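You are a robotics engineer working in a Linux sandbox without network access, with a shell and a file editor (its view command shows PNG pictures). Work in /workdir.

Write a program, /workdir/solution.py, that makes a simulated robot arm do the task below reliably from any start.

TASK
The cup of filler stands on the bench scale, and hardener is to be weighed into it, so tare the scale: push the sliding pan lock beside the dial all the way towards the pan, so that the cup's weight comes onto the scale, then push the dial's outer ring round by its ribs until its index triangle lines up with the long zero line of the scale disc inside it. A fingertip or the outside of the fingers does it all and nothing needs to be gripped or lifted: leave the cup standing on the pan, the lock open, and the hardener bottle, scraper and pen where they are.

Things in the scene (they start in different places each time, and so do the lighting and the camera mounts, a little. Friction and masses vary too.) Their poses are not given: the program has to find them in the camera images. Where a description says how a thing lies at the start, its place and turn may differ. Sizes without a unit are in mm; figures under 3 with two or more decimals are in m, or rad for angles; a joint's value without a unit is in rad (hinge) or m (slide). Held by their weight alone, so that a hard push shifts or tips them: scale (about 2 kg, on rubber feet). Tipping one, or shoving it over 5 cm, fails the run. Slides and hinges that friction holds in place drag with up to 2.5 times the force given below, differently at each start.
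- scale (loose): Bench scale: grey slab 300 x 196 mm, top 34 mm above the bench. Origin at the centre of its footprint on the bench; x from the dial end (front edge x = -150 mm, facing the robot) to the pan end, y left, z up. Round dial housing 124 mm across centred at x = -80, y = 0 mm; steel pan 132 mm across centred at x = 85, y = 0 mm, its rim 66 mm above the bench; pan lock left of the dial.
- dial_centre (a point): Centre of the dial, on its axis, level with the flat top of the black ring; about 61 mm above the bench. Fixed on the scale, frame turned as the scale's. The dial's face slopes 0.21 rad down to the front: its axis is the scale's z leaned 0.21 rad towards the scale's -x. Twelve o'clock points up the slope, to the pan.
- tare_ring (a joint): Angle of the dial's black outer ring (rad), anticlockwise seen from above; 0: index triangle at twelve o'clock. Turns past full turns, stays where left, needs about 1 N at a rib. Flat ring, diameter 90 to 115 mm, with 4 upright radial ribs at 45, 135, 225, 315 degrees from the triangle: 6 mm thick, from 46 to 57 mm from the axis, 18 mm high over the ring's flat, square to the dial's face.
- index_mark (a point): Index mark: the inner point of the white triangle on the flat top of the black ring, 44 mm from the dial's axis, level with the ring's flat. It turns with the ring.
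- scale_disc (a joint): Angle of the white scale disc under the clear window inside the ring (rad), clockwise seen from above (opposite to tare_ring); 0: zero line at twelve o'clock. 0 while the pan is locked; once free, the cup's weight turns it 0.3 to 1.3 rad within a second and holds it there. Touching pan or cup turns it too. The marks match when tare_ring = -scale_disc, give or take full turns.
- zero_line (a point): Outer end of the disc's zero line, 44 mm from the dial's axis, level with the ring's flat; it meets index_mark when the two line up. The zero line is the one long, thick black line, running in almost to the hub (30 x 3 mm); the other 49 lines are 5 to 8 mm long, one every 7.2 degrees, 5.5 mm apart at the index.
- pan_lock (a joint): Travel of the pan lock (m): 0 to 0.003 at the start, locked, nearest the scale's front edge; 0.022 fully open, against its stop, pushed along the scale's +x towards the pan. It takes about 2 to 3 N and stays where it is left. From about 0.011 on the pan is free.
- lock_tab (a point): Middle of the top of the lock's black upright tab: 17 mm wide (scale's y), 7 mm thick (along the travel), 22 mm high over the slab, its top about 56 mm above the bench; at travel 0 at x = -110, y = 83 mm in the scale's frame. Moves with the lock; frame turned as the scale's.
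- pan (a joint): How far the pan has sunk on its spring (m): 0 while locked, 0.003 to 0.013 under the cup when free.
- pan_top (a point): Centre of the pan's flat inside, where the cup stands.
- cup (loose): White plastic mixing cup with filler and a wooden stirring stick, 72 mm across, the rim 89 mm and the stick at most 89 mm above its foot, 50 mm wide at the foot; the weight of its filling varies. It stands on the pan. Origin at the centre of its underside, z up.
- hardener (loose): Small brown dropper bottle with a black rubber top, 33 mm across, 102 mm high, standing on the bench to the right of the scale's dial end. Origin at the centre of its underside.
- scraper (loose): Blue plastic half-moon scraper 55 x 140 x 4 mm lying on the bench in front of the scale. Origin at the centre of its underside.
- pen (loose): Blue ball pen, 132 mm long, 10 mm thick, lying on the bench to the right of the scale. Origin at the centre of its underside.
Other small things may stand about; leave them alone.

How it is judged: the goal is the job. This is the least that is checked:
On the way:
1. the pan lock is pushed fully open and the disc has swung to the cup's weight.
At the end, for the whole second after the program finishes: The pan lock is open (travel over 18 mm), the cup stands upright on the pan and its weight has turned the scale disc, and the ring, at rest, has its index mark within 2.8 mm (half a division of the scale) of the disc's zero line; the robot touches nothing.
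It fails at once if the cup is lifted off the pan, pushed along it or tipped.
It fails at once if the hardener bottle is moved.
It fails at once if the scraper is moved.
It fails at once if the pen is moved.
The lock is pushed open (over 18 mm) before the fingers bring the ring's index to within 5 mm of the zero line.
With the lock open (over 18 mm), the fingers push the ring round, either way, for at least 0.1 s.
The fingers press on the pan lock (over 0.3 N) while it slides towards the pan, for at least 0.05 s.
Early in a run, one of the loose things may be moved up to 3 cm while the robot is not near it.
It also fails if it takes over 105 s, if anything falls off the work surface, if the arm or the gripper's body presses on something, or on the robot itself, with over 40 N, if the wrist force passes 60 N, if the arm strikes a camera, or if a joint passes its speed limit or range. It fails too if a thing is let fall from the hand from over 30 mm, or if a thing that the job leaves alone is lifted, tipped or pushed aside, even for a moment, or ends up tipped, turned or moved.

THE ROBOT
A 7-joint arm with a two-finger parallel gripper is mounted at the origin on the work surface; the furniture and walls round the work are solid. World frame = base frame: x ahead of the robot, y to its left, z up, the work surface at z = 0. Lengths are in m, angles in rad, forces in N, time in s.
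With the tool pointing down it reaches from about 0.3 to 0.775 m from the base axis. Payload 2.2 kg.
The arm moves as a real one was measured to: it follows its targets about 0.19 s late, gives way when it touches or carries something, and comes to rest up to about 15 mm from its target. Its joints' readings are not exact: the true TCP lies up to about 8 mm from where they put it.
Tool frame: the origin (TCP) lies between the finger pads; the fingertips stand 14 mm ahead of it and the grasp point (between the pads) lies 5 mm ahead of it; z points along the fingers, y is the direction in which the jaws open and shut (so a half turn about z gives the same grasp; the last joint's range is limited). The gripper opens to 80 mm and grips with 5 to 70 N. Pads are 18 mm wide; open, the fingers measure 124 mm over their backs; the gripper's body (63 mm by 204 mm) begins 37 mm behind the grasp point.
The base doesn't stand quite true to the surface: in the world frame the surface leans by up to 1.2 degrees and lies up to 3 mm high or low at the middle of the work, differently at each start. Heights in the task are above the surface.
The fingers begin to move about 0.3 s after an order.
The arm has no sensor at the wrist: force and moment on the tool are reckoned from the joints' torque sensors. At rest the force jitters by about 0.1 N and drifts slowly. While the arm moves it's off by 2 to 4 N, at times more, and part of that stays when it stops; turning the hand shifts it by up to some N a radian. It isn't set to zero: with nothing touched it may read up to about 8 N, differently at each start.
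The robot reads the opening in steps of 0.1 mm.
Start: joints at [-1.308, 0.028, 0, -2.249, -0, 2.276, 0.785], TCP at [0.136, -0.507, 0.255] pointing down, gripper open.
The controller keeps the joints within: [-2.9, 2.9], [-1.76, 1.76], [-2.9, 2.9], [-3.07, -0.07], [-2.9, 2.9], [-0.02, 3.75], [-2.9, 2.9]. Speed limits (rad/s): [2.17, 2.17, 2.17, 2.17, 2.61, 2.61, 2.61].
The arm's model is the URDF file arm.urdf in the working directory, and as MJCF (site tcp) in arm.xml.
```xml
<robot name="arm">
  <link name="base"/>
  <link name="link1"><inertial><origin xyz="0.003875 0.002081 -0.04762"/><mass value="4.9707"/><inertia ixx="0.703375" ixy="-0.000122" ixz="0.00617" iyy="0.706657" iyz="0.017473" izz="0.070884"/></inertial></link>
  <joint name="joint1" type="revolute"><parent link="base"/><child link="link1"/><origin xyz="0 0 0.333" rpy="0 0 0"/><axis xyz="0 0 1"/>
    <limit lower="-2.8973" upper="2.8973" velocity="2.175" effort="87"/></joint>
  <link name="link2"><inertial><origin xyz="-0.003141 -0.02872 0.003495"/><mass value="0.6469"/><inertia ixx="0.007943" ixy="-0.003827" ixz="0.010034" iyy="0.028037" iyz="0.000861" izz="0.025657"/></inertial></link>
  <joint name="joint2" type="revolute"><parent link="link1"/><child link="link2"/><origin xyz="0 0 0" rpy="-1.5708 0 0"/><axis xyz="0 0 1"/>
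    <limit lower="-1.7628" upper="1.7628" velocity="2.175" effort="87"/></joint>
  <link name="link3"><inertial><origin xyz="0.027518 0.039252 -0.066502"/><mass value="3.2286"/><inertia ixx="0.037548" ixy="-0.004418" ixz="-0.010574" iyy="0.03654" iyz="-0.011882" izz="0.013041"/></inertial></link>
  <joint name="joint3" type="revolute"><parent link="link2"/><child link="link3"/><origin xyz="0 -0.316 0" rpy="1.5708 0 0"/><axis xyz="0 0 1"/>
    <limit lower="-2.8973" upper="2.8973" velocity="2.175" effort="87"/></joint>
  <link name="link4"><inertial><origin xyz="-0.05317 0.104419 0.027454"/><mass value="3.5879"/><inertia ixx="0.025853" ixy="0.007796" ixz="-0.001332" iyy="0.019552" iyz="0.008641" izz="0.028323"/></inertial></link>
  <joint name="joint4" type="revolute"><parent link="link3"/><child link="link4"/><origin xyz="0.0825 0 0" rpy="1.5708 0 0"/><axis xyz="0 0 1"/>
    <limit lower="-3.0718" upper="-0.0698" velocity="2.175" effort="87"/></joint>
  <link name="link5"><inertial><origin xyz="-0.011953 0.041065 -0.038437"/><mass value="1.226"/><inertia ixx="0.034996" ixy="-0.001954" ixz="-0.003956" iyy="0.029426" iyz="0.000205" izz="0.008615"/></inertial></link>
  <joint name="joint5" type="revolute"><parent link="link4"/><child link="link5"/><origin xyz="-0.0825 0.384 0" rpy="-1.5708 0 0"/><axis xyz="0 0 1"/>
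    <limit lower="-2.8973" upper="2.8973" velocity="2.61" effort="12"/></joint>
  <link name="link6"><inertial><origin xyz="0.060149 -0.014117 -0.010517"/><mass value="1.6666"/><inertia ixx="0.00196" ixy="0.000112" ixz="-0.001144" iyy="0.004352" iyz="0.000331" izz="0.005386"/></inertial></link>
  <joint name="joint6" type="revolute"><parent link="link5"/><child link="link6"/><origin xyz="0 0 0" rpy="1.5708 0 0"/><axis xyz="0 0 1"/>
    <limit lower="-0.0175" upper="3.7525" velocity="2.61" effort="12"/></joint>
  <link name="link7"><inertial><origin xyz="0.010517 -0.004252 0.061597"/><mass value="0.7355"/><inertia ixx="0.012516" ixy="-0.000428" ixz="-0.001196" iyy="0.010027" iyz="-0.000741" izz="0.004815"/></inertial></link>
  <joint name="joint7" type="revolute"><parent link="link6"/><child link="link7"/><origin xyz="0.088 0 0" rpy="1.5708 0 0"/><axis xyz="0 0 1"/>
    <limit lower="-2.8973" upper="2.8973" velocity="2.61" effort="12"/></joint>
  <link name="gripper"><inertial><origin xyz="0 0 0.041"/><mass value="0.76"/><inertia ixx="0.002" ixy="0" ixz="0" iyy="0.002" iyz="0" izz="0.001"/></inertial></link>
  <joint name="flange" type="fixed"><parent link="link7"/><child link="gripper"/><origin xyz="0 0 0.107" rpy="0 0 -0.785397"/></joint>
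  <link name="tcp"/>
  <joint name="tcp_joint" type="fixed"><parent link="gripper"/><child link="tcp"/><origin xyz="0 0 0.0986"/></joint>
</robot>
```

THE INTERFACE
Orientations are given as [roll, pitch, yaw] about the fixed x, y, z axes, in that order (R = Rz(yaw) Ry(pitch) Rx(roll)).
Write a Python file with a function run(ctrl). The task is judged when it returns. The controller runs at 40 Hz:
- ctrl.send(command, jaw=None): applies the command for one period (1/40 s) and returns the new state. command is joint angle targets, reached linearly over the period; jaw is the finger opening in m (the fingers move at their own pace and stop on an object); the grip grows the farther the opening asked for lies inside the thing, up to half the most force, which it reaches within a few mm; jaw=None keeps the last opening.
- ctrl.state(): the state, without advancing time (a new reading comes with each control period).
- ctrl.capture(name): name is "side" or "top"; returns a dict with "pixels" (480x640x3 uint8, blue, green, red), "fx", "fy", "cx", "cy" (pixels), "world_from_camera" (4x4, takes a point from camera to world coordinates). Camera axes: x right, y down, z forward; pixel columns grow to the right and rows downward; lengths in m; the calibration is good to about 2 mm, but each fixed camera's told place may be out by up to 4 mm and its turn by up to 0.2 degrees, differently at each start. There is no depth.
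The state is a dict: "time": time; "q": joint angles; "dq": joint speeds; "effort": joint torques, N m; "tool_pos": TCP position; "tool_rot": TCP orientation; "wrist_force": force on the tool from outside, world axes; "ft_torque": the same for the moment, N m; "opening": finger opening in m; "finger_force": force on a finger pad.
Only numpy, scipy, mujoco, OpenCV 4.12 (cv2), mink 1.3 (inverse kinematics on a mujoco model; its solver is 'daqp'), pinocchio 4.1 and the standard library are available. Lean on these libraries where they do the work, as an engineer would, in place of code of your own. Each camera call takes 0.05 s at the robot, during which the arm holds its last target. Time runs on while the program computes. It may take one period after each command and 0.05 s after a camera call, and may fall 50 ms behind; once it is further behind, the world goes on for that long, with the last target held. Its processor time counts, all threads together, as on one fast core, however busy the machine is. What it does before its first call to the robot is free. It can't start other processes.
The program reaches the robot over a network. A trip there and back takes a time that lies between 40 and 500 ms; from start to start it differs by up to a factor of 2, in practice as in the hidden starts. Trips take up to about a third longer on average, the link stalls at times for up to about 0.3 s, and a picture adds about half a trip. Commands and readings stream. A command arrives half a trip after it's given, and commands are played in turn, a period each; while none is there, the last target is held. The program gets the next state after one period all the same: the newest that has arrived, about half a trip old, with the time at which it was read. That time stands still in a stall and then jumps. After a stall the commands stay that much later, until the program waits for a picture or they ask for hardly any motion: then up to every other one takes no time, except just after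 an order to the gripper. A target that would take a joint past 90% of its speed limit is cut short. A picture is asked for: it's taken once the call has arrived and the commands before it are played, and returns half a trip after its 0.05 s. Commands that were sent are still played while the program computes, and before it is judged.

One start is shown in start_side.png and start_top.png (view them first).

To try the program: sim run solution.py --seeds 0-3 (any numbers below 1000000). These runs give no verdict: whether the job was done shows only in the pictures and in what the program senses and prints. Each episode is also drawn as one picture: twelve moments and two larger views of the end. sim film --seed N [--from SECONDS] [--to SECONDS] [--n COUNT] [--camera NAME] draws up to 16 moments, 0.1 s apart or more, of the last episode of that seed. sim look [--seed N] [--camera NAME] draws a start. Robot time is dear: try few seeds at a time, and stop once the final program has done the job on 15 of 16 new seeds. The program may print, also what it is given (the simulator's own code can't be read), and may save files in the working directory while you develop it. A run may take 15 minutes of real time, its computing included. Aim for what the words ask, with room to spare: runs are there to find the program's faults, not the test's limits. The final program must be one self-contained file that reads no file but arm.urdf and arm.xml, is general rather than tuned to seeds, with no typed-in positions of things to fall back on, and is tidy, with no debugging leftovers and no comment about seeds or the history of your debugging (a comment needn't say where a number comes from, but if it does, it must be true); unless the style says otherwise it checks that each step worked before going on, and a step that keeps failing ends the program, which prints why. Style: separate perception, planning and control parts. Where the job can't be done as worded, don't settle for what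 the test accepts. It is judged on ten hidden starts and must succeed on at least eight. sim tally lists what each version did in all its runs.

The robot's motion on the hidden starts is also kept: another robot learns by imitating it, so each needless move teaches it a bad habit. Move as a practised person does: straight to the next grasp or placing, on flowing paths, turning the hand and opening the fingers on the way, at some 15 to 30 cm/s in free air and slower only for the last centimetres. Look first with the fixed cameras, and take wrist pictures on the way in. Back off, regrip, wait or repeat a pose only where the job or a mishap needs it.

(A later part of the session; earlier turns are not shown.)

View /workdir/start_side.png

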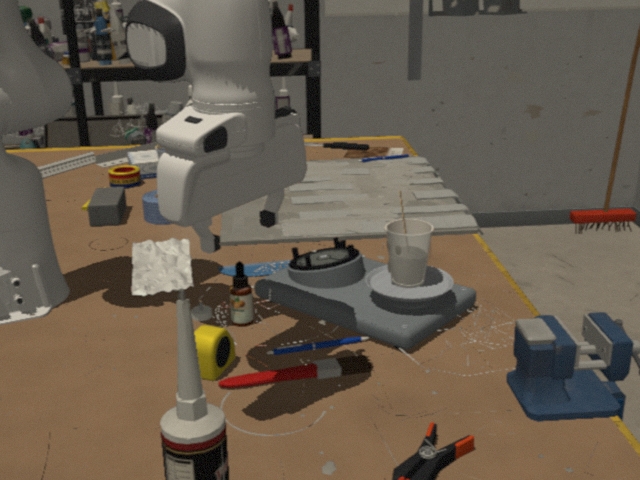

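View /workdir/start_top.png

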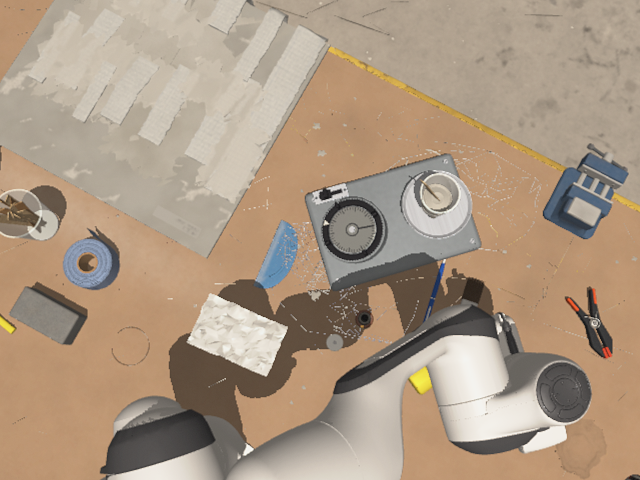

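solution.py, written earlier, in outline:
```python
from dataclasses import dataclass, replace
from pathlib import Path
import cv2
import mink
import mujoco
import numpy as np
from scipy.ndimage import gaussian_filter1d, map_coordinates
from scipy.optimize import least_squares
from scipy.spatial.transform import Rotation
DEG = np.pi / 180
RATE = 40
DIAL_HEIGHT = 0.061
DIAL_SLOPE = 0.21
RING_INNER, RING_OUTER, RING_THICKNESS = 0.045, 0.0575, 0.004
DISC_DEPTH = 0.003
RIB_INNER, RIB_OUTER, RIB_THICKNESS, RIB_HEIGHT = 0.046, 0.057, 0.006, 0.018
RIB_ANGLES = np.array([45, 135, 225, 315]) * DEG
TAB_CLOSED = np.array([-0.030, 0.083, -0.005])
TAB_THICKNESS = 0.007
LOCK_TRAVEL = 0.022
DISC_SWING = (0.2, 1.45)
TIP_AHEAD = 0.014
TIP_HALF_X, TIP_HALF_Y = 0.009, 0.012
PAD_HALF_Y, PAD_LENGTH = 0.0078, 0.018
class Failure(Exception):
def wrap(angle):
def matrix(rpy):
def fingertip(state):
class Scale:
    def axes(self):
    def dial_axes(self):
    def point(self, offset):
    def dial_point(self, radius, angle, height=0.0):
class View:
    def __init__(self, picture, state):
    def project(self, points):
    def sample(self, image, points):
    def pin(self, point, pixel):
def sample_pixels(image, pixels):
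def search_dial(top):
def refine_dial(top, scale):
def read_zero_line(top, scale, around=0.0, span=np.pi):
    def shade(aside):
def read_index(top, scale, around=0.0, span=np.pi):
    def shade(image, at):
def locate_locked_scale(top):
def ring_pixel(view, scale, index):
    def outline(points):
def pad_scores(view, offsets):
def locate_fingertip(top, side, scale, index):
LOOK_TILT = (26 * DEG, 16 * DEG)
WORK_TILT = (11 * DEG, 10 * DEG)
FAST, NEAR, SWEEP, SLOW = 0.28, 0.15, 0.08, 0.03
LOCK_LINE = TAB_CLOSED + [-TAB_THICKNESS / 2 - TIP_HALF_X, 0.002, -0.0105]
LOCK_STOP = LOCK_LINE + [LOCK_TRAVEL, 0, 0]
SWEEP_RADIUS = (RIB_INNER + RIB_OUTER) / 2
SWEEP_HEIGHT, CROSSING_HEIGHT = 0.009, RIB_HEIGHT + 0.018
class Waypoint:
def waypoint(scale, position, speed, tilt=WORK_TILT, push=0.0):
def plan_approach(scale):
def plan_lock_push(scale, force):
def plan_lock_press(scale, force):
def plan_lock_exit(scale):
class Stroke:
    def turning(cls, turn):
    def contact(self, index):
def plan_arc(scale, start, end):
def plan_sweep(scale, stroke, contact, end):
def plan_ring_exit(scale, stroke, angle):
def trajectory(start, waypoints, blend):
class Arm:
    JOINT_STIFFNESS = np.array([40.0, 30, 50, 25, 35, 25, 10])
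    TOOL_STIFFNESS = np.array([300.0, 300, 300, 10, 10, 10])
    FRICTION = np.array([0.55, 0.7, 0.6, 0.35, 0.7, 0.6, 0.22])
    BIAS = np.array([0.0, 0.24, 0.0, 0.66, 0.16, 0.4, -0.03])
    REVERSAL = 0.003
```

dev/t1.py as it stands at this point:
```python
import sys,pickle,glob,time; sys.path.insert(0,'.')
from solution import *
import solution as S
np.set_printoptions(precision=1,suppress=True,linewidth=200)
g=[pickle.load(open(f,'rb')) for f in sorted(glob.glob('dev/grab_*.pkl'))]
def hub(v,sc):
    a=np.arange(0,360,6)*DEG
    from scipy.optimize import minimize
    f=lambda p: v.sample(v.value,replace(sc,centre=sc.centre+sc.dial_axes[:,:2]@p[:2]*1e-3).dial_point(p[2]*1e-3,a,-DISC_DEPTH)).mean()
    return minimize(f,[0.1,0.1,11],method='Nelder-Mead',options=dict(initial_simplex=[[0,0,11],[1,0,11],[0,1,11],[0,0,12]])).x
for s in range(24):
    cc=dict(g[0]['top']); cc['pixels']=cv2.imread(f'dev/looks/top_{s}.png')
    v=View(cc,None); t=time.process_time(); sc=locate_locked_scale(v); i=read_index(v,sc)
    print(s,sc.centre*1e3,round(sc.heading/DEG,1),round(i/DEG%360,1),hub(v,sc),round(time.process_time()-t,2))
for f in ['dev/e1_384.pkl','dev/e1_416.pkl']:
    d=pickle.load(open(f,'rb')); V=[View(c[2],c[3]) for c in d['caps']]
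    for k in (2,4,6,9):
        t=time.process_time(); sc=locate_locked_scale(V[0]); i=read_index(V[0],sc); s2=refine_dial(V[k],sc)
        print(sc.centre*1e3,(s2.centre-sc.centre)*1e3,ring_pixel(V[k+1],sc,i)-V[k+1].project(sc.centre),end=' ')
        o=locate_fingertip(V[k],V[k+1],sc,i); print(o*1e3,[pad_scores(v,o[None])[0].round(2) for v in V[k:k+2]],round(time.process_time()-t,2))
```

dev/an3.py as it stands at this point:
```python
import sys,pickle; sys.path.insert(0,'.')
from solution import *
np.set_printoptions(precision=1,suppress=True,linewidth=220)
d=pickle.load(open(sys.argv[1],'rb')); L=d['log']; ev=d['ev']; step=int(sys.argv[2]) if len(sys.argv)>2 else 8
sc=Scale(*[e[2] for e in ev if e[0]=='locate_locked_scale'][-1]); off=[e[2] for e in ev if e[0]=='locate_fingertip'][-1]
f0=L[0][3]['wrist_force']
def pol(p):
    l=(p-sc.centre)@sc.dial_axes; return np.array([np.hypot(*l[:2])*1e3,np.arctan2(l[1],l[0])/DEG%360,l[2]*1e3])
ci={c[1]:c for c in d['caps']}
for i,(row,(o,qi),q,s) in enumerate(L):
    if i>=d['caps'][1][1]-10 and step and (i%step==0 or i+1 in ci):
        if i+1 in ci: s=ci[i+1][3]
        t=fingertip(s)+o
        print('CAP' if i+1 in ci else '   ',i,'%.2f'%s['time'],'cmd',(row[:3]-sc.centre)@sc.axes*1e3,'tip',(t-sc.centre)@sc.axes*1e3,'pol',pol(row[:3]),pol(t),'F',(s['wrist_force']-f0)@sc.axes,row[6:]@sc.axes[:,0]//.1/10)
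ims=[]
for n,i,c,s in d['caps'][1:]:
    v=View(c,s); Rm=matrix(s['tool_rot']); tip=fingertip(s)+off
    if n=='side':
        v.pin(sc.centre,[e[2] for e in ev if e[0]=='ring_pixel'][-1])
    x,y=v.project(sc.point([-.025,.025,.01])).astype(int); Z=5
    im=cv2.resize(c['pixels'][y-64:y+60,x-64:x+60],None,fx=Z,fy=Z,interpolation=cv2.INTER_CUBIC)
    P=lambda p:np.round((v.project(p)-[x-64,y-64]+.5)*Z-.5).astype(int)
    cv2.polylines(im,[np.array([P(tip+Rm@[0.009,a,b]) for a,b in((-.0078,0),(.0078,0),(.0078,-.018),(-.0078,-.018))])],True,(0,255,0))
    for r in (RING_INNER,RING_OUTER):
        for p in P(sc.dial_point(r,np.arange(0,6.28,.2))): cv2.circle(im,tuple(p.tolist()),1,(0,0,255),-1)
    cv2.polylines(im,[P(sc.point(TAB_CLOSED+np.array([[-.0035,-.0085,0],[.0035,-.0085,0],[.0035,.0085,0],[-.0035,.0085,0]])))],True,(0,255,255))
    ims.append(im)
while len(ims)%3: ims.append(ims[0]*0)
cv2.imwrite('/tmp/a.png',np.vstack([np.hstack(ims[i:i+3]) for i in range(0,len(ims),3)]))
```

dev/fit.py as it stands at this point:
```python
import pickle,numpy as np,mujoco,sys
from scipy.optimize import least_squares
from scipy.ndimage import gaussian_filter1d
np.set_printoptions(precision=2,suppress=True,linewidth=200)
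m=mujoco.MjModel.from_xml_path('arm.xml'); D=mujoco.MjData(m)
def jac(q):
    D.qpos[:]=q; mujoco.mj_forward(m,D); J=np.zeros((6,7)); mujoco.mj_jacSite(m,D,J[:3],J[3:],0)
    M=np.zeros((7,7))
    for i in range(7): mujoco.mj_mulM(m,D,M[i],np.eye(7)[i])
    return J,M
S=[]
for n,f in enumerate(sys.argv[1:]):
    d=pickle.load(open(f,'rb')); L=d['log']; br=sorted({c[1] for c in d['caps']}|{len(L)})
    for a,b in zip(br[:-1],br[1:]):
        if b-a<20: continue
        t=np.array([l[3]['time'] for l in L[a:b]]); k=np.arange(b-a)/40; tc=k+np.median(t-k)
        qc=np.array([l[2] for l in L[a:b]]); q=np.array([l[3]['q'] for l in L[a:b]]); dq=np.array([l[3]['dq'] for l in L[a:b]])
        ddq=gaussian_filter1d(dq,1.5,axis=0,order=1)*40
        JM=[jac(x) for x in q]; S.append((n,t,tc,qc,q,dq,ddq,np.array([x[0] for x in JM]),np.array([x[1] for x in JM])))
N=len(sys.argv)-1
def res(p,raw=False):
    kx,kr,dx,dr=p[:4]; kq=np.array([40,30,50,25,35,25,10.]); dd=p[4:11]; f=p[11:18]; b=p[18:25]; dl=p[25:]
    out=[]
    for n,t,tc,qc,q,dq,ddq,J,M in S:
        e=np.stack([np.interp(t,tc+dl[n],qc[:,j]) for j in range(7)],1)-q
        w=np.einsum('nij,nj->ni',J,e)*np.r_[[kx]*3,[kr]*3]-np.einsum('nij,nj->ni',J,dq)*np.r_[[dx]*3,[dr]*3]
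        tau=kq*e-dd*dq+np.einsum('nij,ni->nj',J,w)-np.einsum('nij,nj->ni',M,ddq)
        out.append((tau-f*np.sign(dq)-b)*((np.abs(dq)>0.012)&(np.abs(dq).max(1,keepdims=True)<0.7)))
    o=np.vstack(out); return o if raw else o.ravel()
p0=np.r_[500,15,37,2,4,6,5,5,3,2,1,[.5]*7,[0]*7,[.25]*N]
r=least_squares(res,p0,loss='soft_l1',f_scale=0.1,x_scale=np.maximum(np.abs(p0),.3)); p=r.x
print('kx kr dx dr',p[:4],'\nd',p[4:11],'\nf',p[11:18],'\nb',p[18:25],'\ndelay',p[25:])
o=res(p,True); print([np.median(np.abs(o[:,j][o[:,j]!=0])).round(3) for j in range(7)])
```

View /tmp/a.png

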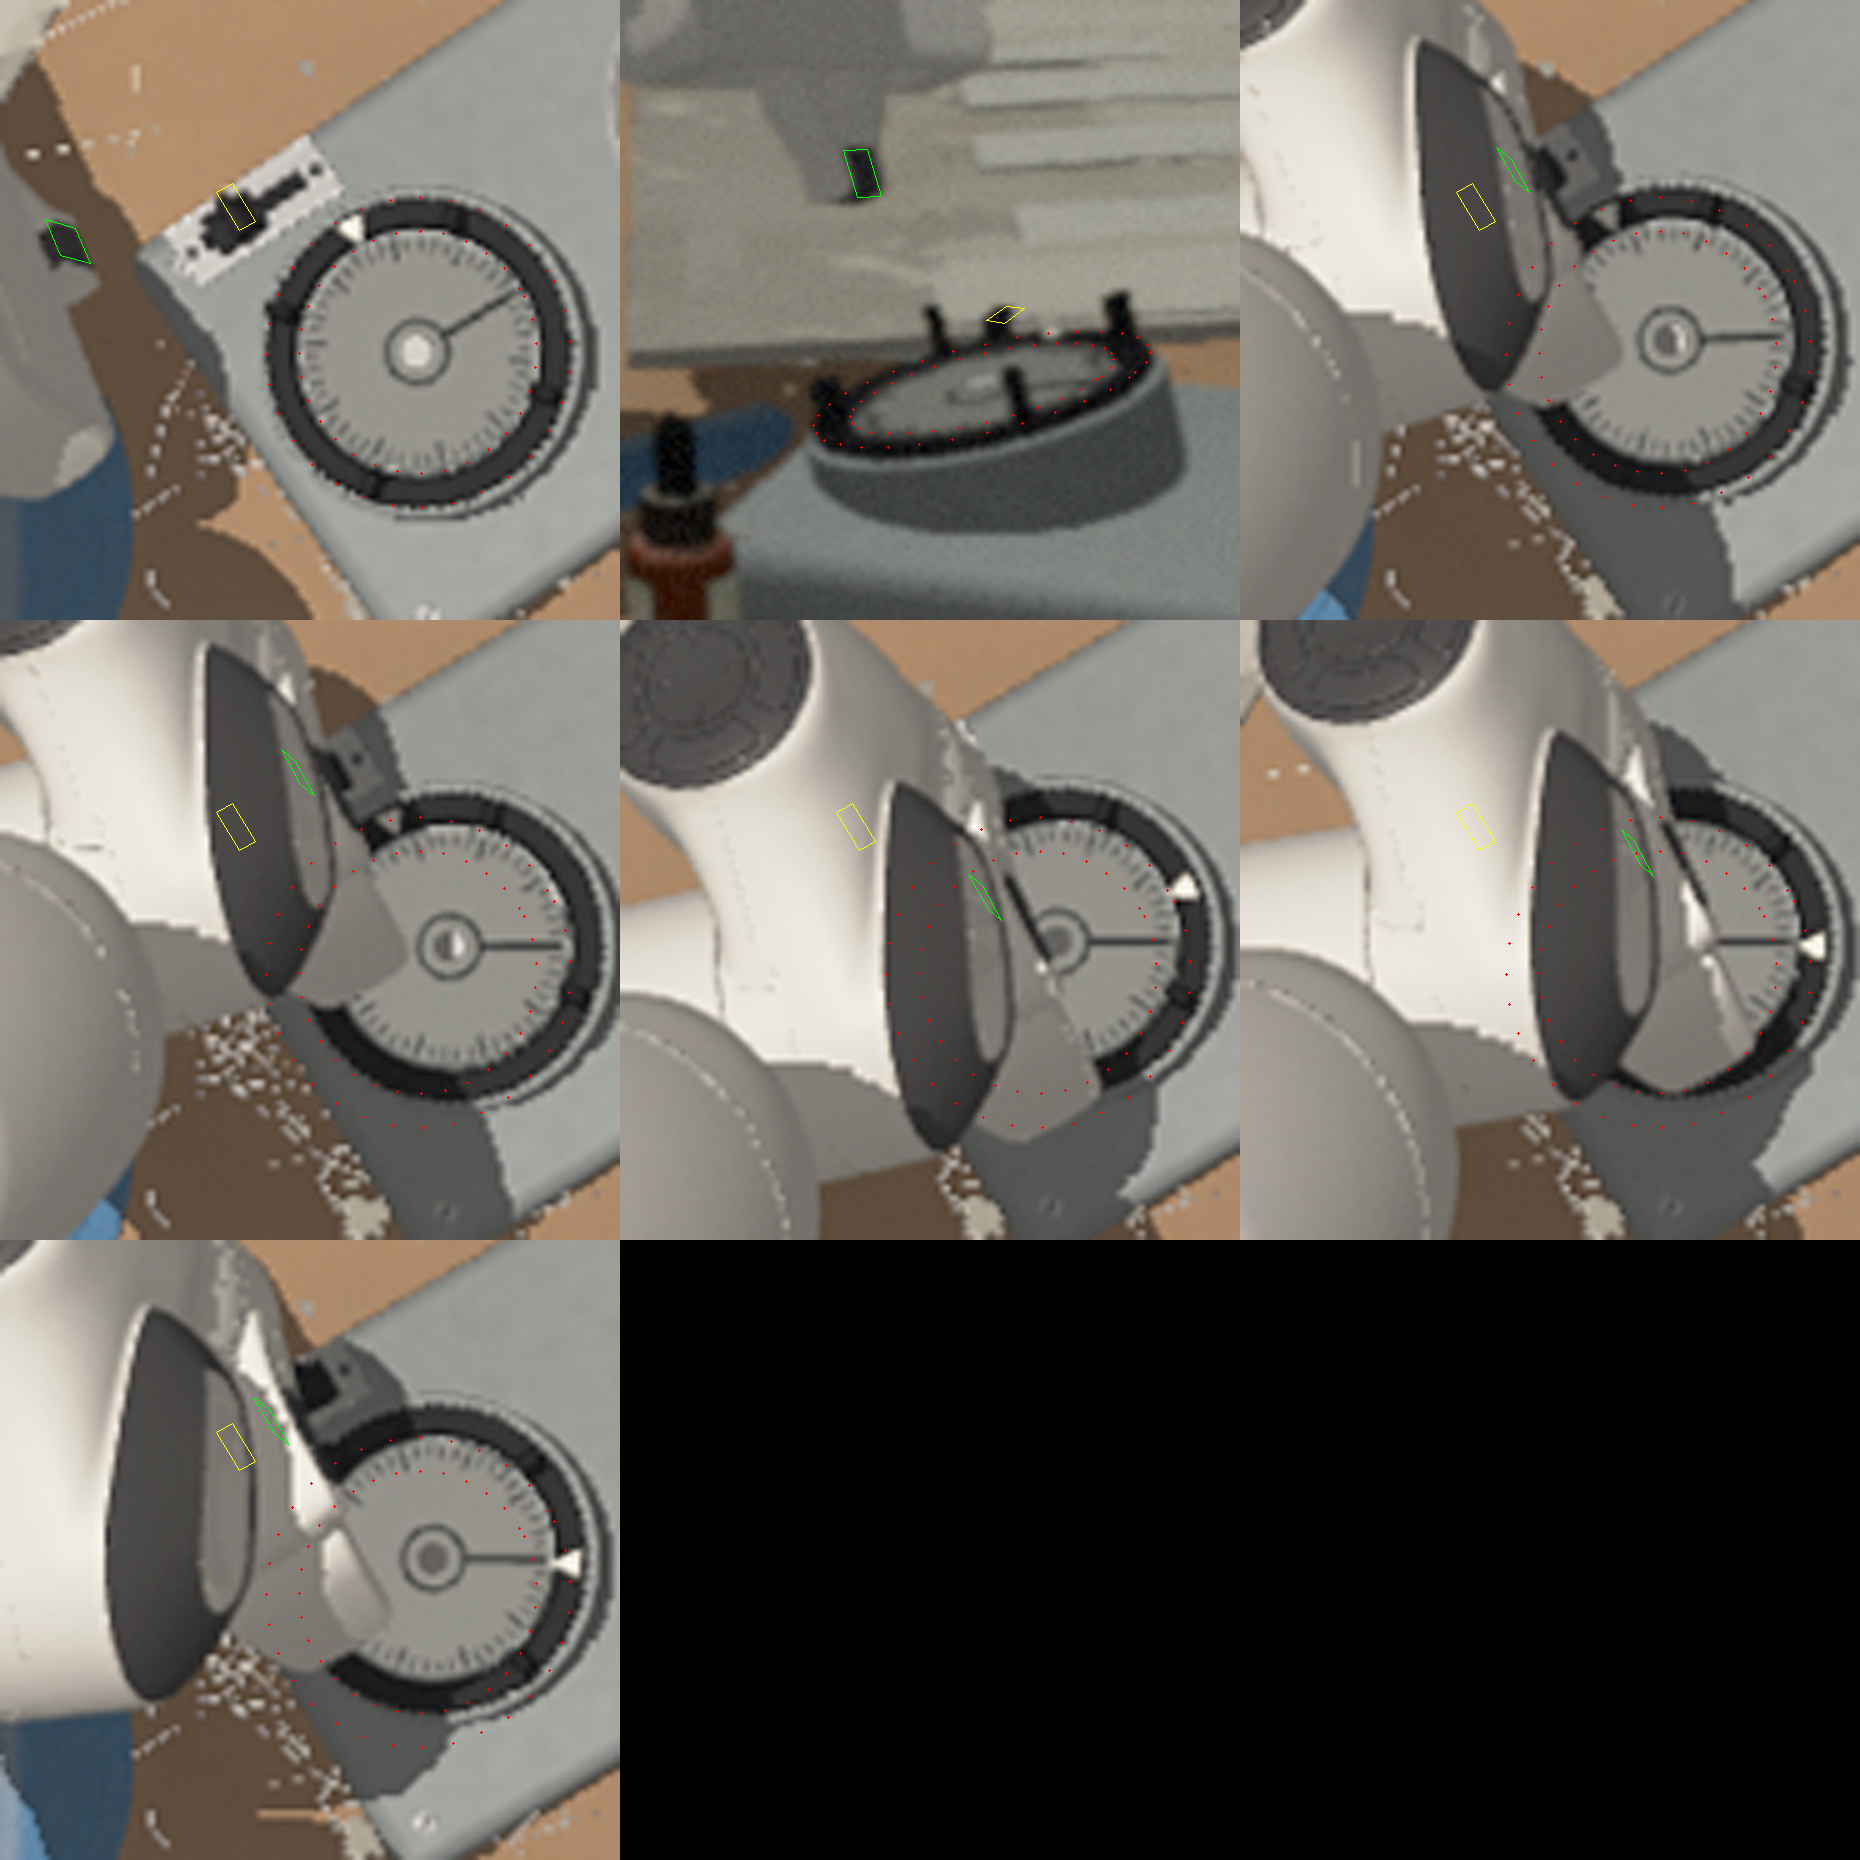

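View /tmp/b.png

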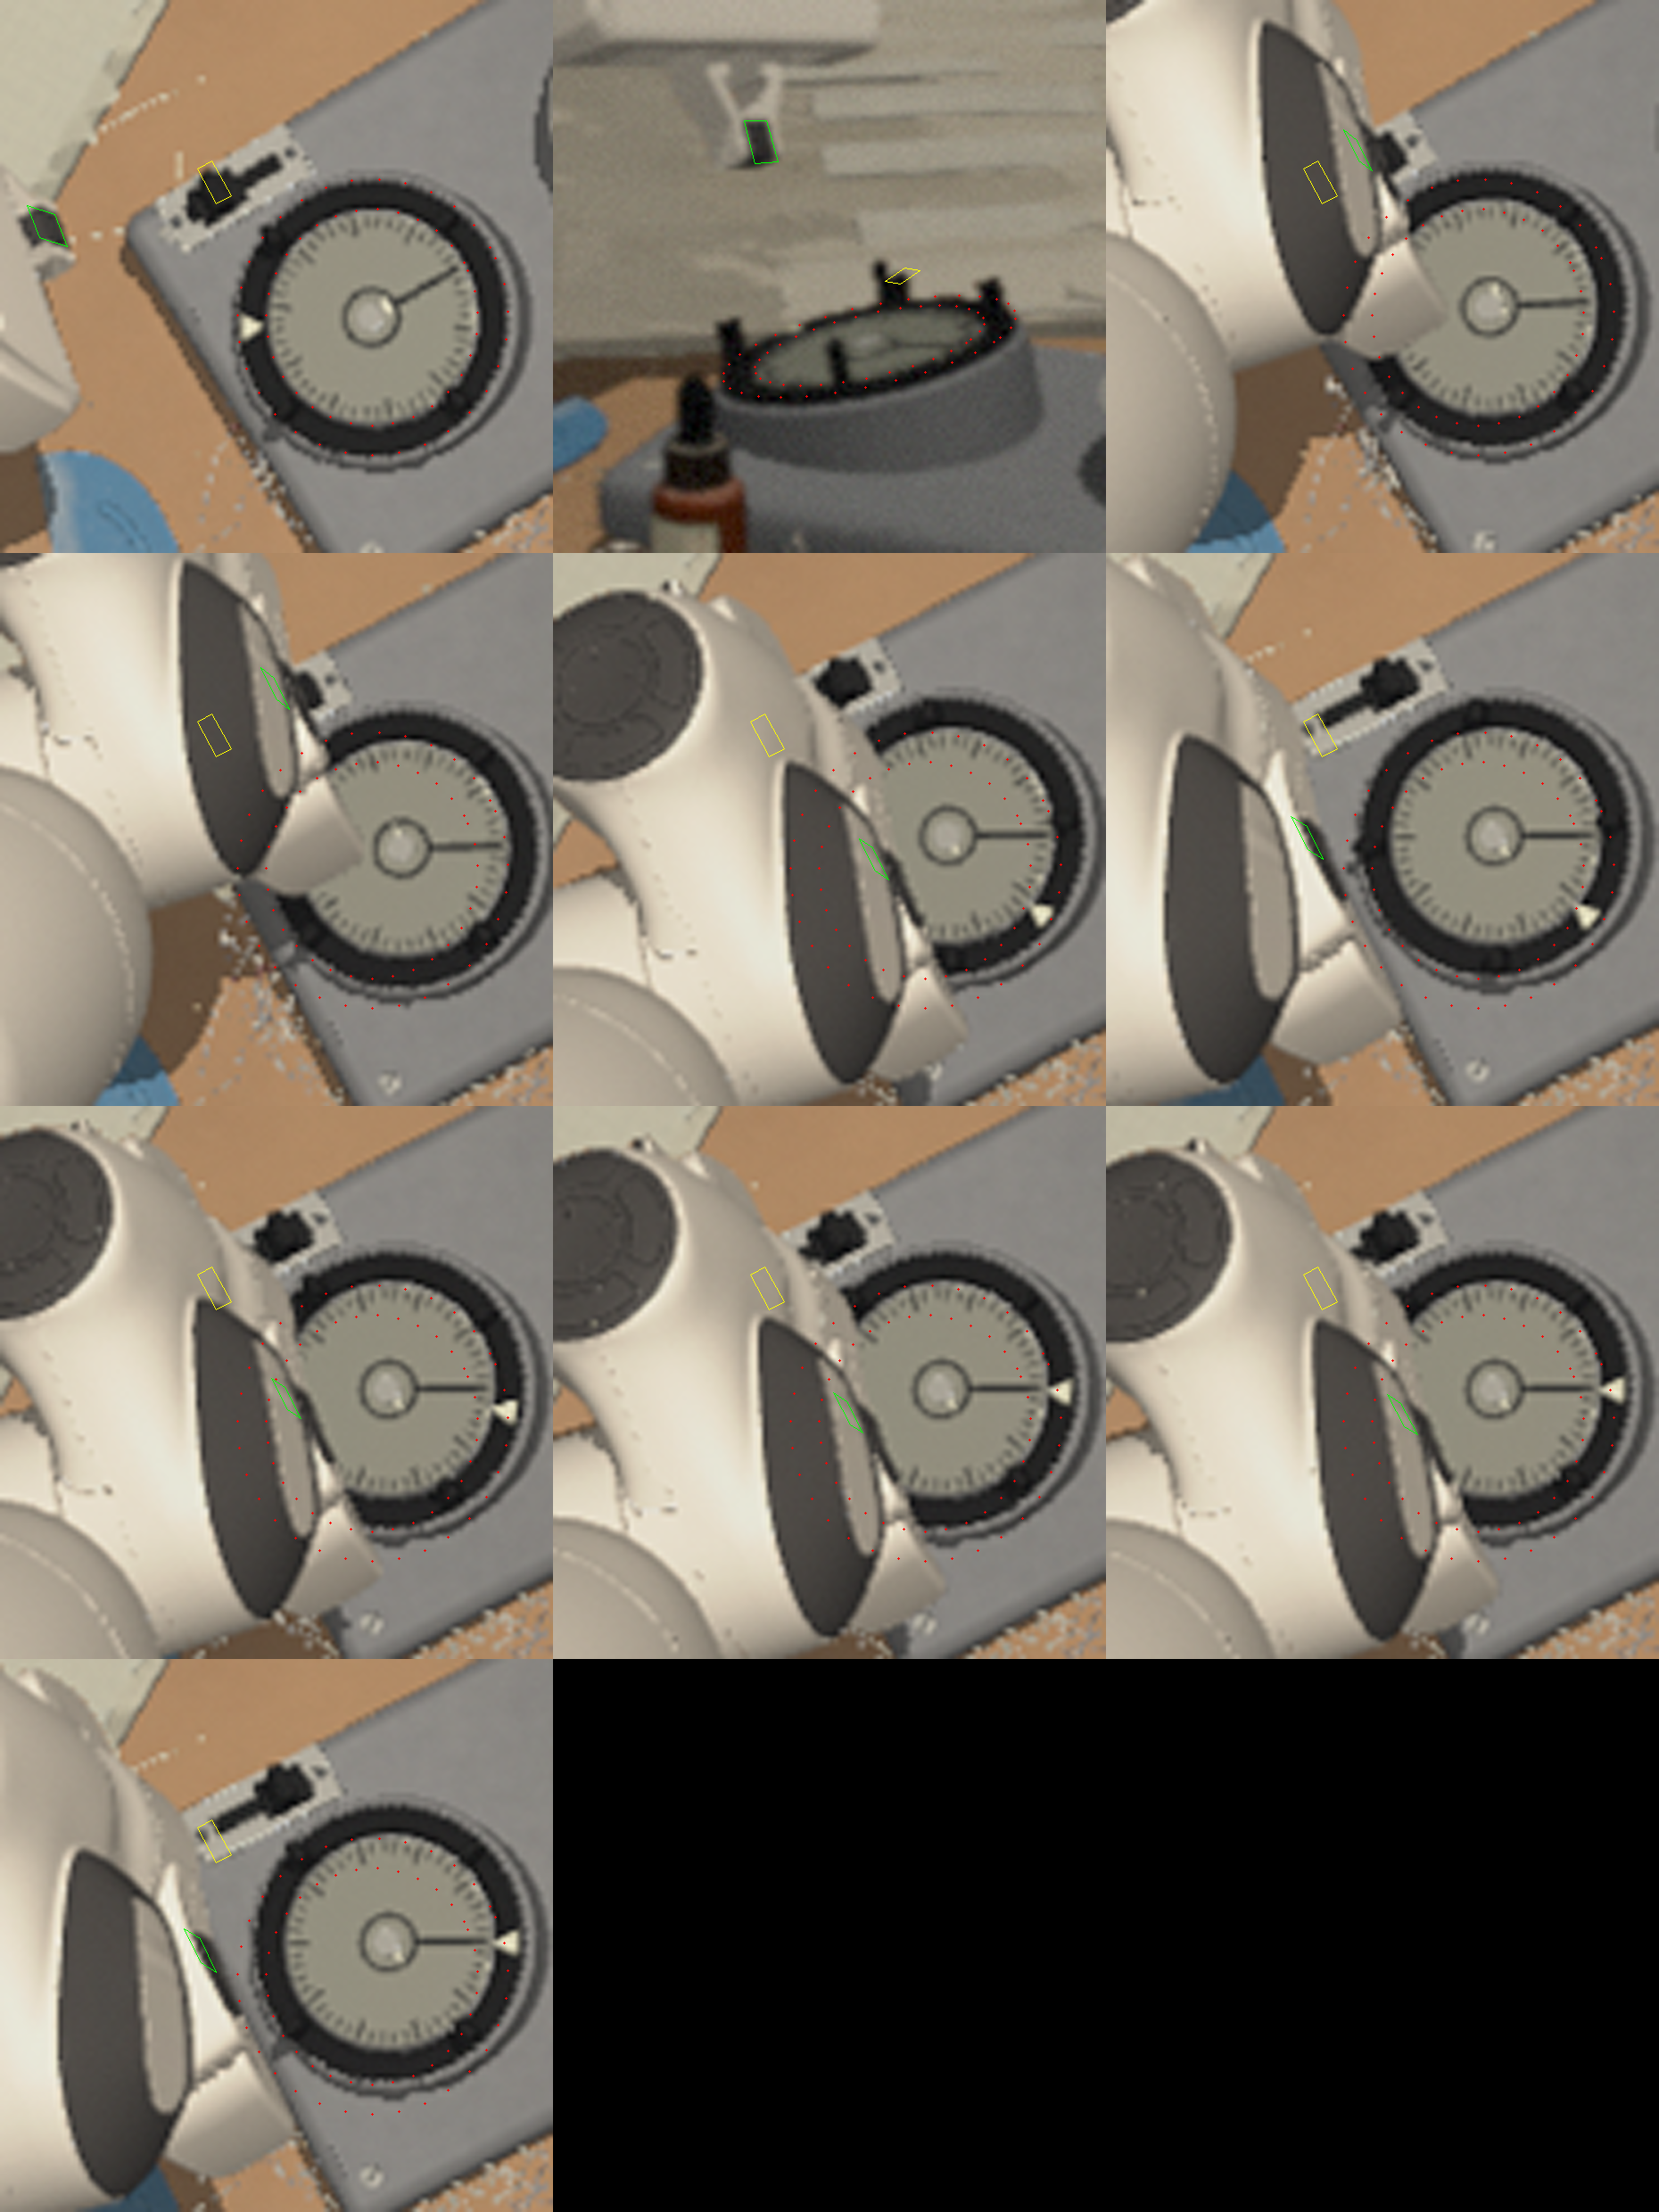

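```bash
cd /workdir; cat > dev/t4.py <<'E'
import sys,pickle,glob; sys.path.insert(0,'.')
from solution import *
g=pickle.load(open(sorted(glob.glob('dev/grab_*.pkl'))[0],'rb'))
x,y=np.meshgrid(np.arange(-.08,.24,.0002),np.arange(.11,-.11,-.0002)); acc=0;acc2=0
u,w=np.meshgrid(np.arange(-.065,.065,.0002),np.arange(.065,-.065,-.0002))
for s in range(24):
    cc=dict(g['top']); cc['pixels']=cv2.imread(f'dev/looks/top_{s}.png')
    v=View(cc,None); sc=locate_locked_scale(v)
    acc=acc+v.sample(v.value,sc.point(np.stack([x,y,x*0-.027],-1)))/24
    acc2=acc2+v.sample(v.value,sc.dial_point(np.hypot(u,w),np.arctan2(w,u),-DISC_DEPTH))/24
im=cv2.cvtColor(acc.astype(np.uint8),cv2.COLOR_GRAY2BGR); P=lambda a,b:(int((a+.08)/.0002),int((.11-b)/.0002))
cv2.rectangle(im,P(-.07,.098),P(.23,-.098),(0,0,255)); cv2.rectangle(im,P(-.0335,.0915),P(-.0265,.0745),(0,255,0))
i2=cv2.cvtColor(acc2.astype(np.uint8),cv2.COLOR_GRAY2BGR)
for r in(.0115,.045,.0575): cv2.circle(i2,(325,325),int(r/.0002),(0,0,255))
cv2.line(i2,(0,325),(650,325),(0,255,0))
im[450:1100,950:1600][:i2.shape[0],:i2.shape[1]]
cv2.imwrite('/tmp/a.png',im);cv2.imwrite('/tmp/b.png',i2)
from scipy.ndimage import gaussian_filter
G=gaussian_filter(acc,3,order=(1,0))
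for xx in (.03,.08,.2):
    c=int((xx+.08)/.0002); p=np.abs(G[:,c-40:c+40].mean(1)); print(xx,.11-p[:120].argmax()*.0002,.11-(980+p[980:].argmax())*.0002)
E
python3 dev/t4.py
python3 - <<'E'
s=open('dev/fit.py').read()
s=s.replace("        if b-a<20: continue\n","        if b-a<20: continue\n        if '/r_' in f and a>0: b=min(b,a+50) if a==br[1] else a\n        if b-a<20: continue\n")
open('dev/fit.py','w').write(s)
E
python3 dev/fit.py dev/r_*.pkl; python3 dev/fit.py dev/r_*.pkl dev/e1*.pkl
```

View /tmp/a.png

View /tmp/b.png

```text
0.03 0.0998 -0.09700000000000002
0.08 0.1052 -0.0926
0.2 0.1066 -0.09000000000000001
kx kr dx dr [309.99  17.34  36.54   2.32] 
d [  5.12   5.94 -42.47   5.64   3.65   2.52   1.34] 
f [0.41 0.96 4.39 0.42 0.95 0.99 0.36] 
b [ 0.07 -1.13 -4.34  0.8  -0.08  0.17 -0.08] 
delay [0.21 0.29]
[np.float64(0.168), np.float64(0.082), np.float64(0.015), np.float64(0.111), np.float64(0.083), np.float64(0.041), np.float64(0.029)]
kx kr dx dr [243.     8.1   17.84   2.01] 
d [5.76 6.85 7.07 6.55 3.18 1.72 1.44] 
f [0.64 0.38 0.74 0.39 0.84 0.68 0.24] 
b [ 0.01 -0.19 -0.51  0.59  0.11  0.36 -0.04] 
delay [0.21 0.29 0.22 0.3 ]
[np.float64(0.121), np.float64(0.207), np.float64(0.087), np.float64(0.045), np.float64(0.07), np.float64(0.062), np.float64(0.029)]
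```

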